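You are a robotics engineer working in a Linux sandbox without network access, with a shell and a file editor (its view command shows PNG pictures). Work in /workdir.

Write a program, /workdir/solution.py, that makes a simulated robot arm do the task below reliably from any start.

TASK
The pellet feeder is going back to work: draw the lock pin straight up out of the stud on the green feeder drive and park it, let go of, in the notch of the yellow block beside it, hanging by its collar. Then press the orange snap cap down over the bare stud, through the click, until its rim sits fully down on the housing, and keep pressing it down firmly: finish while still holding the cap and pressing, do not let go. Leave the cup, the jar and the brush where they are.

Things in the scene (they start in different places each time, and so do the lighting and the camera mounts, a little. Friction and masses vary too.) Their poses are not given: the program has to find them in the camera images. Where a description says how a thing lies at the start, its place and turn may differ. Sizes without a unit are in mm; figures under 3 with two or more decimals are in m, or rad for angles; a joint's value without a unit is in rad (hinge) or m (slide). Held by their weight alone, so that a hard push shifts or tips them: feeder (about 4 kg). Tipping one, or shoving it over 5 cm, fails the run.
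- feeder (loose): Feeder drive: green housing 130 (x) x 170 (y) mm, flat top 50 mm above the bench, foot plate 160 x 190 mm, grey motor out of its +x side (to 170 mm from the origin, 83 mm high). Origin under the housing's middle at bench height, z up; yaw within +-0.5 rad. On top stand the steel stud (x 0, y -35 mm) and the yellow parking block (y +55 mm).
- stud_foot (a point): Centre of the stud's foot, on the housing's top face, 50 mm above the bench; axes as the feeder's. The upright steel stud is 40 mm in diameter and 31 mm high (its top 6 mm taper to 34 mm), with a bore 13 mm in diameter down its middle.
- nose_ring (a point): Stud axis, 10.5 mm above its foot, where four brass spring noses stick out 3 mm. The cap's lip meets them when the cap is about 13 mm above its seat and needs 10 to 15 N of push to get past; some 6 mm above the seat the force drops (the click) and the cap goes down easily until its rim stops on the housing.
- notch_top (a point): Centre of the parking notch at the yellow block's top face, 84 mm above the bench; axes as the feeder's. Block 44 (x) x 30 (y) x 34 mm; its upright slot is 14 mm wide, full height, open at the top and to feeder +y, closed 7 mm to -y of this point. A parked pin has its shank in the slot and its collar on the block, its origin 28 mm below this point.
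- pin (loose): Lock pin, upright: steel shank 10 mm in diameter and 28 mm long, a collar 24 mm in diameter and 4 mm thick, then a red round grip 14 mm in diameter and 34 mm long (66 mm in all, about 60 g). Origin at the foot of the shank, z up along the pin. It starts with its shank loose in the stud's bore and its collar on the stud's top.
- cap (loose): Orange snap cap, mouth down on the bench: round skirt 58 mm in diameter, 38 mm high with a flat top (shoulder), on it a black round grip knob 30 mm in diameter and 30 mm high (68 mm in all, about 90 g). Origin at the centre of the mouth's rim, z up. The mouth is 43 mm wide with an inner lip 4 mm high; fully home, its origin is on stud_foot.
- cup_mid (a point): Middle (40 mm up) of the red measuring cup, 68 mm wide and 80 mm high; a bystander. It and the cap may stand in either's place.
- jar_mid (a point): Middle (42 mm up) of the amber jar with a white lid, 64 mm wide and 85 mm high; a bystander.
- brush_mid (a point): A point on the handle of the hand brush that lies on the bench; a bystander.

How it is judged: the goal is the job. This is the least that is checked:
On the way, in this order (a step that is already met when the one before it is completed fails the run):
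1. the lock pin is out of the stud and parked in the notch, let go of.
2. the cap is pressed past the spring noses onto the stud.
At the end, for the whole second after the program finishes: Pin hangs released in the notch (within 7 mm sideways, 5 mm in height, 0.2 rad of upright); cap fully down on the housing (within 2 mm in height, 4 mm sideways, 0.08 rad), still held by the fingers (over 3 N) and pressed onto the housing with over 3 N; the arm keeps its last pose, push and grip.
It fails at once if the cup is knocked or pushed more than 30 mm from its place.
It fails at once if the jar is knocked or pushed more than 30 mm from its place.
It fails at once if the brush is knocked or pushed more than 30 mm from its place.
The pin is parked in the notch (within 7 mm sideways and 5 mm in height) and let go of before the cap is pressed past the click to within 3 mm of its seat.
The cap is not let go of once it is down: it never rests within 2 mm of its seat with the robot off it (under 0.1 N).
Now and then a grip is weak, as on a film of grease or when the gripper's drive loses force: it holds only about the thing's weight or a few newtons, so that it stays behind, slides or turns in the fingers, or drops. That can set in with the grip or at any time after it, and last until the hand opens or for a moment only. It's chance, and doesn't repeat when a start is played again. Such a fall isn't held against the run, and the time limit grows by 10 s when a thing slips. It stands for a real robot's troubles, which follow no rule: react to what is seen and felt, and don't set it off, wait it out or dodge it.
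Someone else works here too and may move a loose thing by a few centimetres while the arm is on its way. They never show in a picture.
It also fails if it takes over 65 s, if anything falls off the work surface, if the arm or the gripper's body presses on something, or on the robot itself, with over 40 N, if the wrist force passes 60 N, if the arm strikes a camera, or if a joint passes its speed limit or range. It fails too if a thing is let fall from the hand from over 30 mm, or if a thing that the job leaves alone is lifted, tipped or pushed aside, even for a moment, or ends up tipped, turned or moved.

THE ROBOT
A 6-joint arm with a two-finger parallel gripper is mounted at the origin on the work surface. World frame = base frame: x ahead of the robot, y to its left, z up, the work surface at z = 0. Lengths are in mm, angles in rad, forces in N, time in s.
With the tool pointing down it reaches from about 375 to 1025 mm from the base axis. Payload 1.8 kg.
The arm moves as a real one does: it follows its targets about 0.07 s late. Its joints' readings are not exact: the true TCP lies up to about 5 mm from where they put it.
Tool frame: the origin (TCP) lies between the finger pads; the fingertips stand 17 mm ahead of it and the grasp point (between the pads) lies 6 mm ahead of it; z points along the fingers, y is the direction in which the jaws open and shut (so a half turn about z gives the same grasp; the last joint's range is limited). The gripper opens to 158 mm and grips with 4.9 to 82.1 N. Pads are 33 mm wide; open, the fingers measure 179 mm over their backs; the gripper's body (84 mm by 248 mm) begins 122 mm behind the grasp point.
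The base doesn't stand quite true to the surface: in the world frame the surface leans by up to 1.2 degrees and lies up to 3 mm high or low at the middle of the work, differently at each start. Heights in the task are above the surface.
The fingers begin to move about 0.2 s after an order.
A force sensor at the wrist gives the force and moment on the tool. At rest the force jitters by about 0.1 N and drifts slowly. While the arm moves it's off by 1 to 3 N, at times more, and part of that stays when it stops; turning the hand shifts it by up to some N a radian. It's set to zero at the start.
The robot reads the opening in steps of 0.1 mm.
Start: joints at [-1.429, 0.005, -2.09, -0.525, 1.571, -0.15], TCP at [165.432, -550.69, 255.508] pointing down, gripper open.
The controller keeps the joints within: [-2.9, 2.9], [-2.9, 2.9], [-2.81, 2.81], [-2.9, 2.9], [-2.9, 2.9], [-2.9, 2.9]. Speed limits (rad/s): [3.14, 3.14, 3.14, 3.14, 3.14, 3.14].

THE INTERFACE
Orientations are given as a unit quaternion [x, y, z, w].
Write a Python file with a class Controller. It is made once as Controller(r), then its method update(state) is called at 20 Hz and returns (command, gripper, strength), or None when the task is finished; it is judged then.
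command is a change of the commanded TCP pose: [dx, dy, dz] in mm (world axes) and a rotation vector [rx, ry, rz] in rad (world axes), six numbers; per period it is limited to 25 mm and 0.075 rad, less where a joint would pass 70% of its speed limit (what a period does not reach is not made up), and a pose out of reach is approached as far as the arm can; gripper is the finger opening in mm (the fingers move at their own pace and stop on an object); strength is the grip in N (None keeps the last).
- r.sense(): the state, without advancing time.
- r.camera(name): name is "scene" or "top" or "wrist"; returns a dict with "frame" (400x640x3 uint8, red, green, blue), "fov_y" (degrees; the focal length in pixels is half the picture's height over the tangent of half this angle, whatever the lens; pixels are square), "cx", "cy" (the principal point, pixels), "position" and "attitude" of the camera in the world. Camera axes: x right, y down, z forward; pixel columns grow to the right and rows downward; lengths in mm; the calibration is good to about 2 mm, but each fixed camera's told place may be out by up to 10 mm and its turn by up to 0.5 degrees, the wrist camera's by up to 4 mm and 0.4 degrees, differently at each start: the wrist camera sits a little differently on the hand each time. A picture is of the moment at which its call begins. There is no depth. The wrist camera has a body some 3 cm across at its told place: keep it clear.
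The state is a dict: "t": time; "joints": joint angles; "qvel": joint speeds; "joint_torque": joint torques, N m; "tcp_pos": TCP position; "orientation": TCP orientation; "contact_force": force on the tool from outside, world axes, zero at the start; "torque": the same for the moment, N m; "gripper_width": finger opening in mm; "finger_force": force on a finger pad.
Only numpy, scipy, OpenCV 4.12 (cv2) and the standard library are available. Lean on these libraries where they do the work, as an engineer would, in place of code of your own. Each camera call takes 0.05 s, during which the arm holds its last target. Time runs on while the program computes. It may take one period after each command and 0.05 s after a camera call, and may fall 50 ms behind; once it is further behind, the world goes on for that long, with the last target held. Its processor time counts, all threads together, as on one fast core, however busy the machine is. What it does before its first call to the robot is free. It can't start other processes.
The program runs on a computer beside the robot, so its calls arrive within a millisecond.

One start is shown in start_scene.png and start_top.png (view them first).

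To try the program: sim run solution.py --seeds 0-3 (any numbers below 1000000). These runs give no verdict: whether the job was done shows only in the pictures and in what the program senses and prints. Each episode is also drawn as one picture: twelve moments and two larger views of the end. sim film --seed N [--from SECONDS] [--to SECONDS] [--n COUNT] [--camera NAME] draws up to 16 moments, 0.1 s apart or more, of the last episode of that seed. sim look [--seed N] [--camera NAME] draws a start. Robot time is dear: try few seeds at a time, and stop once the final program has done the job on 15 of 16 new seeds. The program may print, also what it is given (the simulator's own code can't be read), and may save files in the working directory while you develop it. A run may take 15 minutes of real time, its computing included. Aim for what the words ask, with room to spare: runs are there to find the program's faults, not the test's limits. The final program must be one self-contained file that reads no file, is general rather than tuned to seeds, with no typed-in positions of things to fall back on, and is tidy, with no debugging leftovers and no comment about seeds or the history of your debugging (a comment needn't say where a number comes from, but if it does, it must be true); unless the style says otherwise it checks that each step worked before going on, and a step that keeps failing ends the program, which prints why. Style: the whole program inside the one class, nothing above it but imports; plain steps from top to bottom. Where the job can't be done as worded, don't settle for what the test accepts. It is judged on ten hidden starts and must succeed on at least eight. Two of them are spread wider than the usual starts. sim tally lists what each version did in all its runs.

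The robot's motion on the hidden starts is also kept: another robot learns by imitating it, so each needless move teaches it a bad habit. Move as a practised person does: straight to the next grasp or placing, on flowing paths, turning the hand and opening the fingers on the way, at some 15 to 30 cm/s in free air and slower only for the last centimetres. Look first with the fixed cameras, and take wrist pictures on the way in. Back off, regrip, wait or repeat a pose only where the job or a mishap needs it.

```bash
cd /workdir; ls -la; sim --help; nproc; python3 -V
```

View /workdir/start_scene.png

View /workdir/start_top.png

```text
total 724
drwxr-xr-x  3 agent agent   4096 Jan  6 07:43 .
drwxr-xr-x 23 root  root    4096 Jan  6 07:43 ..
drwxr-xr-x  2 agent agent   4096 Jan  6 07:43 pics
-rw-r--r--  1 agent agent 410056 Jan  1  1970 start_scene.png
-rw-r--r--  1 agent agent 311951 Jan  1  1970 start_top.png
usage: sim [-h] {run,look,film,tally} ...

positional arguments:
  {run,look,film,tally}

options:
  -h, --help            show this help message and exit
4
Python 3.13.15
```

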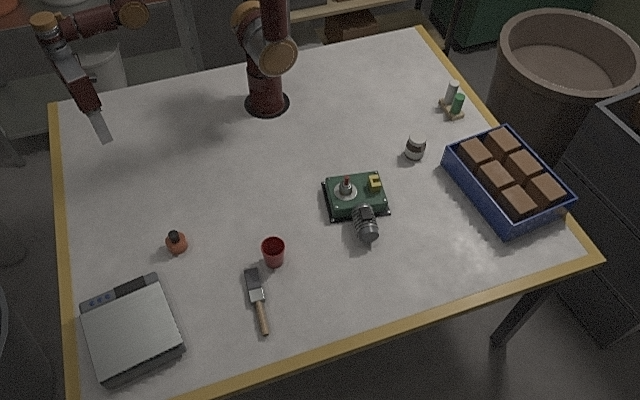

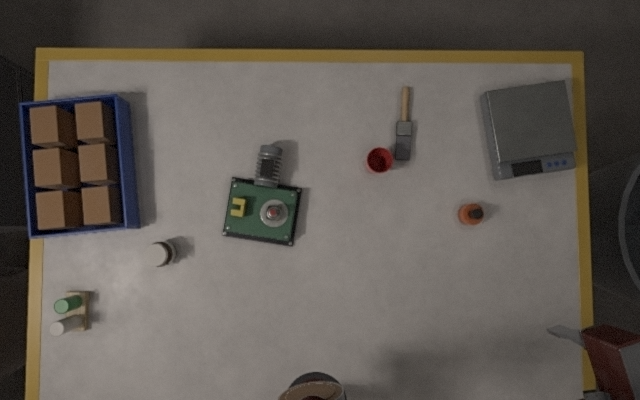

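```bash
cd /workdir; for c in run look film tally; do sim $c --help; done; ls pics; sim look --seed 1; sim look --seed 1 --camera wrist; ls pics
```

```text
usage: sim run [-h] [--seeds SEEDS] [--film] program

positional arguments:
  program

options:
  -h, --help     show this help message and exit
  --seeds SEEDS
  --film
usage: sim look [-h] [--seed SEED] [--camera CAMERA]

options:
  -h, --help       show this help message and exit
  --seed SEED
  --camera CAMERA
usage: sim film [-h] [--seed SEED] [--from START] [--to STOP] [--n N]
                [--camera CAMERA]

options:
  -h, --help       show this help message and exit
  --seed SEED
  --from START
  --to STOP
  --n N
  --camera CAMERA
usage: sim tally [-h] [program]

positional arguments:
  program

options:
  -h, --help  show this help message and exit
picture: /workdir/pics/look_1.png
picture: /workdir/pics/look_2.png
look_1.png
look_2.png
```

View /workdir/pics/look_1.png

View /workdir/pics/look_2.png

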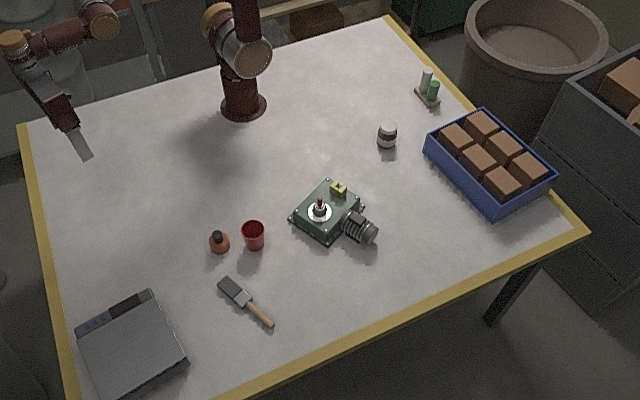

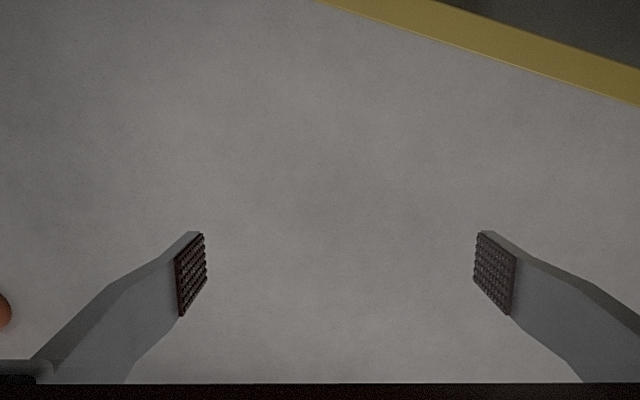

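```bash
cd /workdir; mkdir -p d; cat > probe.py <<'E'
import pickle, time, numpy as np
class Controller:
    def __init__(s, r):
        s.r=r
        st=r.sense(); d={n:r.camera(n) for n in ("scene","top","wrist")}; d['st']=st
        print(st)
        for n in ("scene","top","wrist"): print(n,{k:v for k,v in d[n].items() if k!='frame'})
        pickle.dump(d,open('d/start_%d.pkl'%(time.time()*1000),'wb'))
    def update(s, st): return None
E
time sim run probe.py --seeds 0-7; ls d pics
```

```text
seed 0: ran (1.45 s)
  peaks (forces smoothed over 0.04 s; joint_speed as a share of its limit): {'wrist_N': 0.11, 'joint_speed': 0.0}
  printed:
    {'t': 0.0, 'joints': array([-1.42943326,  0.00551658, -2.09049321, -0.51834206,  1.57083071,
           -0.15051279]), 'qvel': array([-0.00225902, -0.00039497,  0.00056632, -0.00122418, -0.00474333,
            0.00023169]), 'joint_torque': array([-1.45410467e-01, -3.76954091e+01,  3.10811255e+01, -5.50522711e+00,
           -4.26222206e-03,  1.44170304e-03]), 'tcp_pos': array([ 165.19224502, -548.67649443,  254.06472441]), 'orientation': array([ 0.80241321, -0.59675894, -0.00240605, -0.00245259]), 'contact_force': array([0., 0., 0.]), 'torque': array([-7.52444737e-05, -1.05871378e-03,  6.40426978e-04]), 'finger_force': 0.0, 'gripper_width': 157.895}
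    scene {'fov_y': 43.448474739046425, 'cx': 314.6557664289055, 'cy': 200.10897053619212, 'position': array([1305.93582052, -340.91580491, 1315.02654528]), 'attitude': array([ 0.79944899,  0.5210988 , -0.15662762, -0.25456852])}
    top {'fov_y': 47.156123275074144, 'cx': 315.3400268141119, 'cy': 200.23352033583856, 'position': array([ 464.03304583,   -2.92364309, 1219.1280156 ]), 'attitude': array([-0.70286551,  0.7103177 , -0.02340102,  0.02968547])}
    wrist {'fov_y': 52.528694736625326, 'cx': 317.9337425950271, 'cy': 210.69900633620853, 'position': array([ 203.01777927, -622.68293222,  464.24059778]), 'attitude': array([-0.14445329,  0.98229338,  0.11809096, -0.01695545])}
seed 1: ran (1.45 s)
  peaks (forces smoothed over 0.04 s; joint_speed as a share of its limit): {'wrist_N': 0.71, 'joint_speed': 0.0}
  printed:
    {'t': 0.0, 'joints': array([-1.42964184,  0.00560104, -2.09971166, -0.51870909,  1.57067636,
           -0.15049849]), 'qvel': array([-0.00521925,  0.00732211, -0.00871544,  0.00505932, -0.00482178,
            0.00132156]), 'joint_torque': array([ 4.08489781e-01, -3.85152067e+01,  2.34917572e+01, -5.31199677e+00,
            3.68631694e-02,  3.74350160e-03]), 'tcp_pos': array([ 164.39402738, -544.21530163,  248.91127503]), 'orientation': array([ 0.8023267 , -0.59683281, -0.0056051 , -0.0055725 ]), 'contact_force': array([0., 0., 0.]), 'torque': array([0.0122711 , 0.00818026, 0.00462388]), 'finger_force': 0.0, 'gripper_width': 157.895}
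    scene {'fov_y': 43.448474739046425, 'cx': 314.6557664289055, 'cy': 200.10897053619212, 'position': array([1330.98703233, -345.1107596 , 1261.671505  ]), 'attitude': array([ 0.803791  ,  0.50705782, -0.16589948, -0.26322948])}
    top {'fov_y': 47.156123275074144, 'cx': 315.3400268141119, 'cy': 200.23352033583856, 'position': array([ 461.62115415,   24.08518467, 1235.81352434]), 'attitude': array([-0.69951455,  0.71378224, -0.02338767,  0.02544271])}
    wrist {'fov_y': 52.528694736625326, 'cx': 317.9337425950271, 'cy': 210.69900633620853, 'position': array([ 202.51634309, -619.96704357,  458.01900971]), 'attitude': array([-0.14436648,  0.98172107,  0.12285704, -0.01697695])}
seed 2: ran (1.45 s)
  peaks (forces smoothed over 0.04 s; joint_speed as a share of its limit): {'wrist_N': 0.72, 'joint_speed': 0.0}
  printed:
    {'t': 0.0, 'joints': array([-1.42935006,  0.00559972, -2.09977818, -0.51867823,  1.57092674,
           -0.15049322]), 'qvel': array([-0.0051134 ,  0.00672195, -0.0072313 ,  0.00696067, -0.0042334 ,
           -0.00049491]), 'joint_torque': array([-2.74441046e-01, -3.80837232e+01,  2.36600312e+01, -5.33629483e+00,
           -1.24866433e-02, -2.86082344e-03]), 'tcp_pos': array([ 164.61826255, -544.11491802,  248.8687808 ]), 'orientation': array([ 0.80241129, -0.59671843, -0.00555082, -0.00569389]), 'contact_force': array([0., 0., 0.]), 'torque': array([-0.00018838,  0.00178272,  0.00134434]), 'finger_force': 0.0, 'gripper_width': 157.895}
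    scene {'fov_y': 43.448474739046425, 'cx': 314.6557664289055, 'cy': 200.10897053619212, 'position': array([1318.92497155, -334.87464086, 1295.70758752]), 'attitude': array([ 0.80025303,  0.52095558, -0.15977383, -0.25034513])}
    top {'fov_y': 47.156123275074144, 'cx': 315.3400268141119, 'cy': 200.23352033583856, 'position': array([ 451.7189495 ,   20.51341186, 1243.49867244]), 'attitude': array([ 0.71149288, -0.70135035,  0.03417907, -0.02678369])}
    wrist {'fov_y': 52.528694736625326, 'cx': 317.9337425950271, 'cy': 210.69900633620853, 'position': array([ 202.67801327, -619.89557259,  457.95901079]), 'attitude': array([-0.14449138,  0.9816973 ,  0.12291125, -0.01689607])}
seed 3: ran (1.45 s)
  peaks (forces smoothed over 0.04 s; joint_speed as a share of its limit): {'wrist_N': 0.7, 'joint_speed': 0.0}
  printed:
    {'t': 0.0, 'joints': array([-1.42925787,  0.00559903, -2.0997419 , -0.5186768 ,  1.57109756,
           -0.15050053]), 'qvel': array([-0.00481177,  0.00768489, -0.00760519,  0.00570147, -0.0053339 ,
           -0.0002668 ]), 'joint_torque': array([-5.26840507e-01, -3.84966469e+01,  2.35295242e+01, -5.32237833e+00,
           -4.19605448e-02, -8.10650399e-04]), 'tcp_pos': array([ 164.71971834, -544.11063005,  248.88919601]), 'orientation': array([ 0.80244068, -0.59667913, -0.00547788, -0.00574116]), 'contact_force': array([0., 0., 0.]), 'torque': array([-0.00966035,  0.00151308,  0.00736433]), 'finger_force': 0.0, 'gripper_width': 157.895}
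    scene {'fov_y': 43.448474739046425, 'cx': 314.6557664289055, 'cy': 200.10897053619212, 'position': array([1298.10159739, -338.92791324, 1310.82615822]), 'attitude': array([ 0.80255145,  0.52267127, -0.15337732, -0.24331319])}
    top {'fov_y': 47.156123275074144, 'cx': 315.3400268141119, 'cy': 200.23352033583856, 'position': array([ 443.99905178,   14.07205715, 1240.28979141]), 'attitude': array([ 0.71484136, -0.69836361,  0.0204852 , -0.0295035 ])}
    wrist {'fov_y': 52.528694736625326, 'cx': 317.9337425950271, 'cy': 210.69900633620853, 'position': array([ 202.74468556, -619.89348716,  458.010916  ]), 'attitude': array([-0.1445435 ,  0.98169565,  0.12287237, -0.01682888])}
seed 4: ran (1.45 s)
  peaks (forces smoothed over 0.04 s; joint_speed as a share of its limit): {'wrist_N': 2.46, 'joint_speed': 0.01}
  printed:
    {'t': 0.0, 'joints': array([-1.4295735 ,  0.01012393, -2.09943188, -0.51914912,  1.57071882,
           -0.15050293]), 'qvel': array([-0.00540107,  0.01723374, -0.03014809,  0.02244287, -0.00657076,
            0.00048723]), 'joint_torque': array([ 3.34408605e-01, -2.46467621e+01,  2.38647456e+01, -5.28309937e+00,
            2.03338636e-02, -1.96128191e-03]), 'tcp_pos': array([ 164.44555248, -544.21791258,  246.61163447]), 'orientation': array([ 0.80233485, -0.59679364, -0.00692848, -0.00693802]), 'contact_force': array([0., 0., 0.]), 'torque': array([ 0.00171367, -0.00320513,  0.01499846]), 'finger_force': 0.0, 'gripper_width': 157.895}
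    scene {'fov_y': 43.448474739046425, 'cx': 314.6557664289055, 'cy': 200.10897053619212, 'position': array([1336.44857858, -302.95114144, 1297.83298975]), 'attitude': array([ 0.79795126,  0.51664215, -0.17548796, -0.25604425])}
    top {'fov_y': 47.156123275074144, 'cx': 315.3400268141119, 'cy': 200.23352033583856, 'position': array([ 457.58949745,   13.41724138, 1240.18781273]), 'attitude': array([ 0.70965298, -0.70346607,  0.02289164, -0.03168772])}
    wrist {'fov_y': 52.528694736625326, 'cx': 317.9337425950271, 'cy': 210.69900633620853, 'position': array([ 202.57833396, -620.54507545,  454.33262441]), 'attitude': array([-0.14434912,  0.98135628,  0.12575836, -0.01697133])}
seed 5: ran (1.45 s)
  peaks (forces smoothed over 0.04 s; joint_speed as a share of its limit): {'wrist_N': 0.26, 'joint_speed': 0.0}
  printed:
    {'t': 0.0, 'joints': array([-1.42933174,  0.01037336, -2.090545  , -0.51837597,  1.57092117,
           -0.15051054]), 'qvel': array([-3.08335378e-03,  1.00816705e-03,  1.84710855e-03, -4.85760360e-04,
           -5.50928619e-03, -3.31430583e-06]), 'joint_torque': array([-2.36176770e-01, -2.42067503e+01,  3.09439671e+01, -5.47373433e+00,
           -9.88586759e-03,  1.72079363e-03]), 'tcp_pos': array([ 165.23626943, -548.39273463,  251.29164954]), 'orientation': array([ 0.80243355, -0.59671258, -0.00408967, -0.00421551]), 'contact_force': array([0., 0., 0.]), 'torque': array([-0.01443438, -0.00507673, -0.00123145]), 'finger_force': 0.0, 'gripper_width': 157.895}
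    scene {'fov_y': 43.448474739046425, 'cx': 314.6557664289055, 'cy': 200.10897053619212, 'position': array([1314.18872203, -358.22328916, 1293.30108694]), 'attitude': array([ 0.79679989,  0.52444765, -0.15424346, -0.25743651])}
    top {'fov_y': 47.156123275074144, 'cx': 315.3400268141119, 'cy': 200.23352033583856, 'position': array([ 453.64037943,   12.22324218, 1224.1975764 ]), 'attitude': array([-0.69996336,  0.71329489, -0.0254967 ,  0.02473086])}
    wrist {'fov_y': 52.528694736625326, 'cx': 317.9337425950271, 'cy': 210.69900633620853, 'position': array([ 203.13272757, -623.43770525,  461.02560012]), 'attitude': array([-0.14445511,  0.98199252,  0.12056509, -0.01695518])}
seed 6: ran (1.45 s)
  peaks (forces smoothed over 0.04 s; joint_speed as a share of its limit): {'wrist_N': 0.1, 'joint_speed': 0.0}
  printed:
    {'t': 0.0, 'joints': array([-1.42961042,  0.00551555, -2.09050217, -0.51831846,  1.57065586,
           -0.15049399]), 'qvel': array([-0.00350475,  0.00088875,  0.00133821, -0.00166332, -0.00461102,
            0.00070285]), 'joint_torque': array([ 2.85364409e-01, -3.79259143e+01,  3.09980780e+01, -5.48408318e+00,
            3.04679167e-02,  1.80393691e-03]), 'tcp_pos': array([ 165.04354606, -548.70167339,  254.05557821]), 'orientation': array([ 0.80235487, -0.59683728, -0.00247906, -0.00240246]), 'contact_force': array([0., 0., 0.]), 'torque': array([ 0.00178534, -0.00965972,  0.00666073]), 'finger_force': 0.0, 'gripper_width': 157.895}
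    scene {'fov_y': 43.448474739046425, 'cx': 314.6557664289055, 'cy': 200.10897053619212, 'position': array([1326.65866547, -333.21927193, 1298.63306713]), 'attitude': array([ 0.80247393,  0.51380459, -0.16323072, -0.25572674])}
    top {'fov_y': 47.156123275074144, 'cx': 315.3400268141119, 'cy': 200.23352033583856, 'position': array([ 496.14721588,    3.98338234, 1233.34089476]), 'attitude': array([ 0.71196949, -0.70182219,  0.01672955, -0.01628428])}
    wrist {'fov_y': 52.528694736625326, 'cx': 317.9337425950271, 'cy': 210.69900633620853, 'position': array([ 202.91209655, -622.71202954,  464.22727149]), 'attitude': array([-0.14437064,  0.98230247,  0.11810796, -0.01701433])}
seed 7: ran (1.45 s)
  peaks (forces smoothed over 0.04 s; joint_speed as a share of its limit): {'wrist_N': 0.71, 'joint_speed': 0.0}
  printed:
    {'t': 0.0, 'joints': array([-1.42929307,  0.00560005, -2.09979302, -0.51868493,  1.57100394,
           -0.15050692]), 'qvel': array([-0.00474774,  0.00747863, -0.00788934,  0.00691363, -0.00417821,
           -0.00014591]), 'joint_torque': array([-4.42614696e-01, -3.80317184e+01,  2.36782260e+01, -5.33132615e+00,
           -2.80721017e-02, -5.49471291e-03]), 'tcp_pos': array([ 164.67052027, -544.09686367,  248.86160561]), 'orientation': array([ 0.80243217, -0.59669029, -0.0055265 , -0.00572395]), 'contact_force': array([0., 0., 0.]), 'torque': array([ 0.01138325, -0.00396772, -0.0105102 ]), 'finger_force': 0.0, 'gripper_width': 157.895}
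    scene {'fov_y': 43.448474739046425, 'cx': 314.6557664289055, 'cy': 200.10897053619212, 'position': array([1286.68176122, -360.86386445, 1277.44900681]), 'attitude': array([ 0.81037648,  0.50410589, -0.15659136, -0.25425648])}
    top {'fov_y': 47.156123275074144, 'cx': 315.3400268141119, 'cy': 200.23352033583856, 'position': array([ 425.52089676,   -8.61899622, 1219.64021949]), 'attitude': array([ 0.71674979, -0.6953059 ,  0.02475307, -0.04697585])}
    wrist {'fov_y': 52.528694736625326, 'cx': 317.9337425950271, 'cy': 210.69900633620853, 'position': array([ 202.71355399, -619.88071287,  457.95482023]), 'attitude': array([-0.14452264,  0.9816922 ,  0.12291848, -0.01687241])}
8 run
d:
start_1799221480261.pkl
start_1799221480609.pkl
start_1799221480808.pkl
start_1799221480836.pkl
start_1799221482698.pkl
start_1799221483173.pkl
start_1799221483178.pkl
start_1799221483199.pkl

pics:
look_1.png
look_2.png

real	0m4.950s
user	0m0.018s
sys	0m0.007s
```

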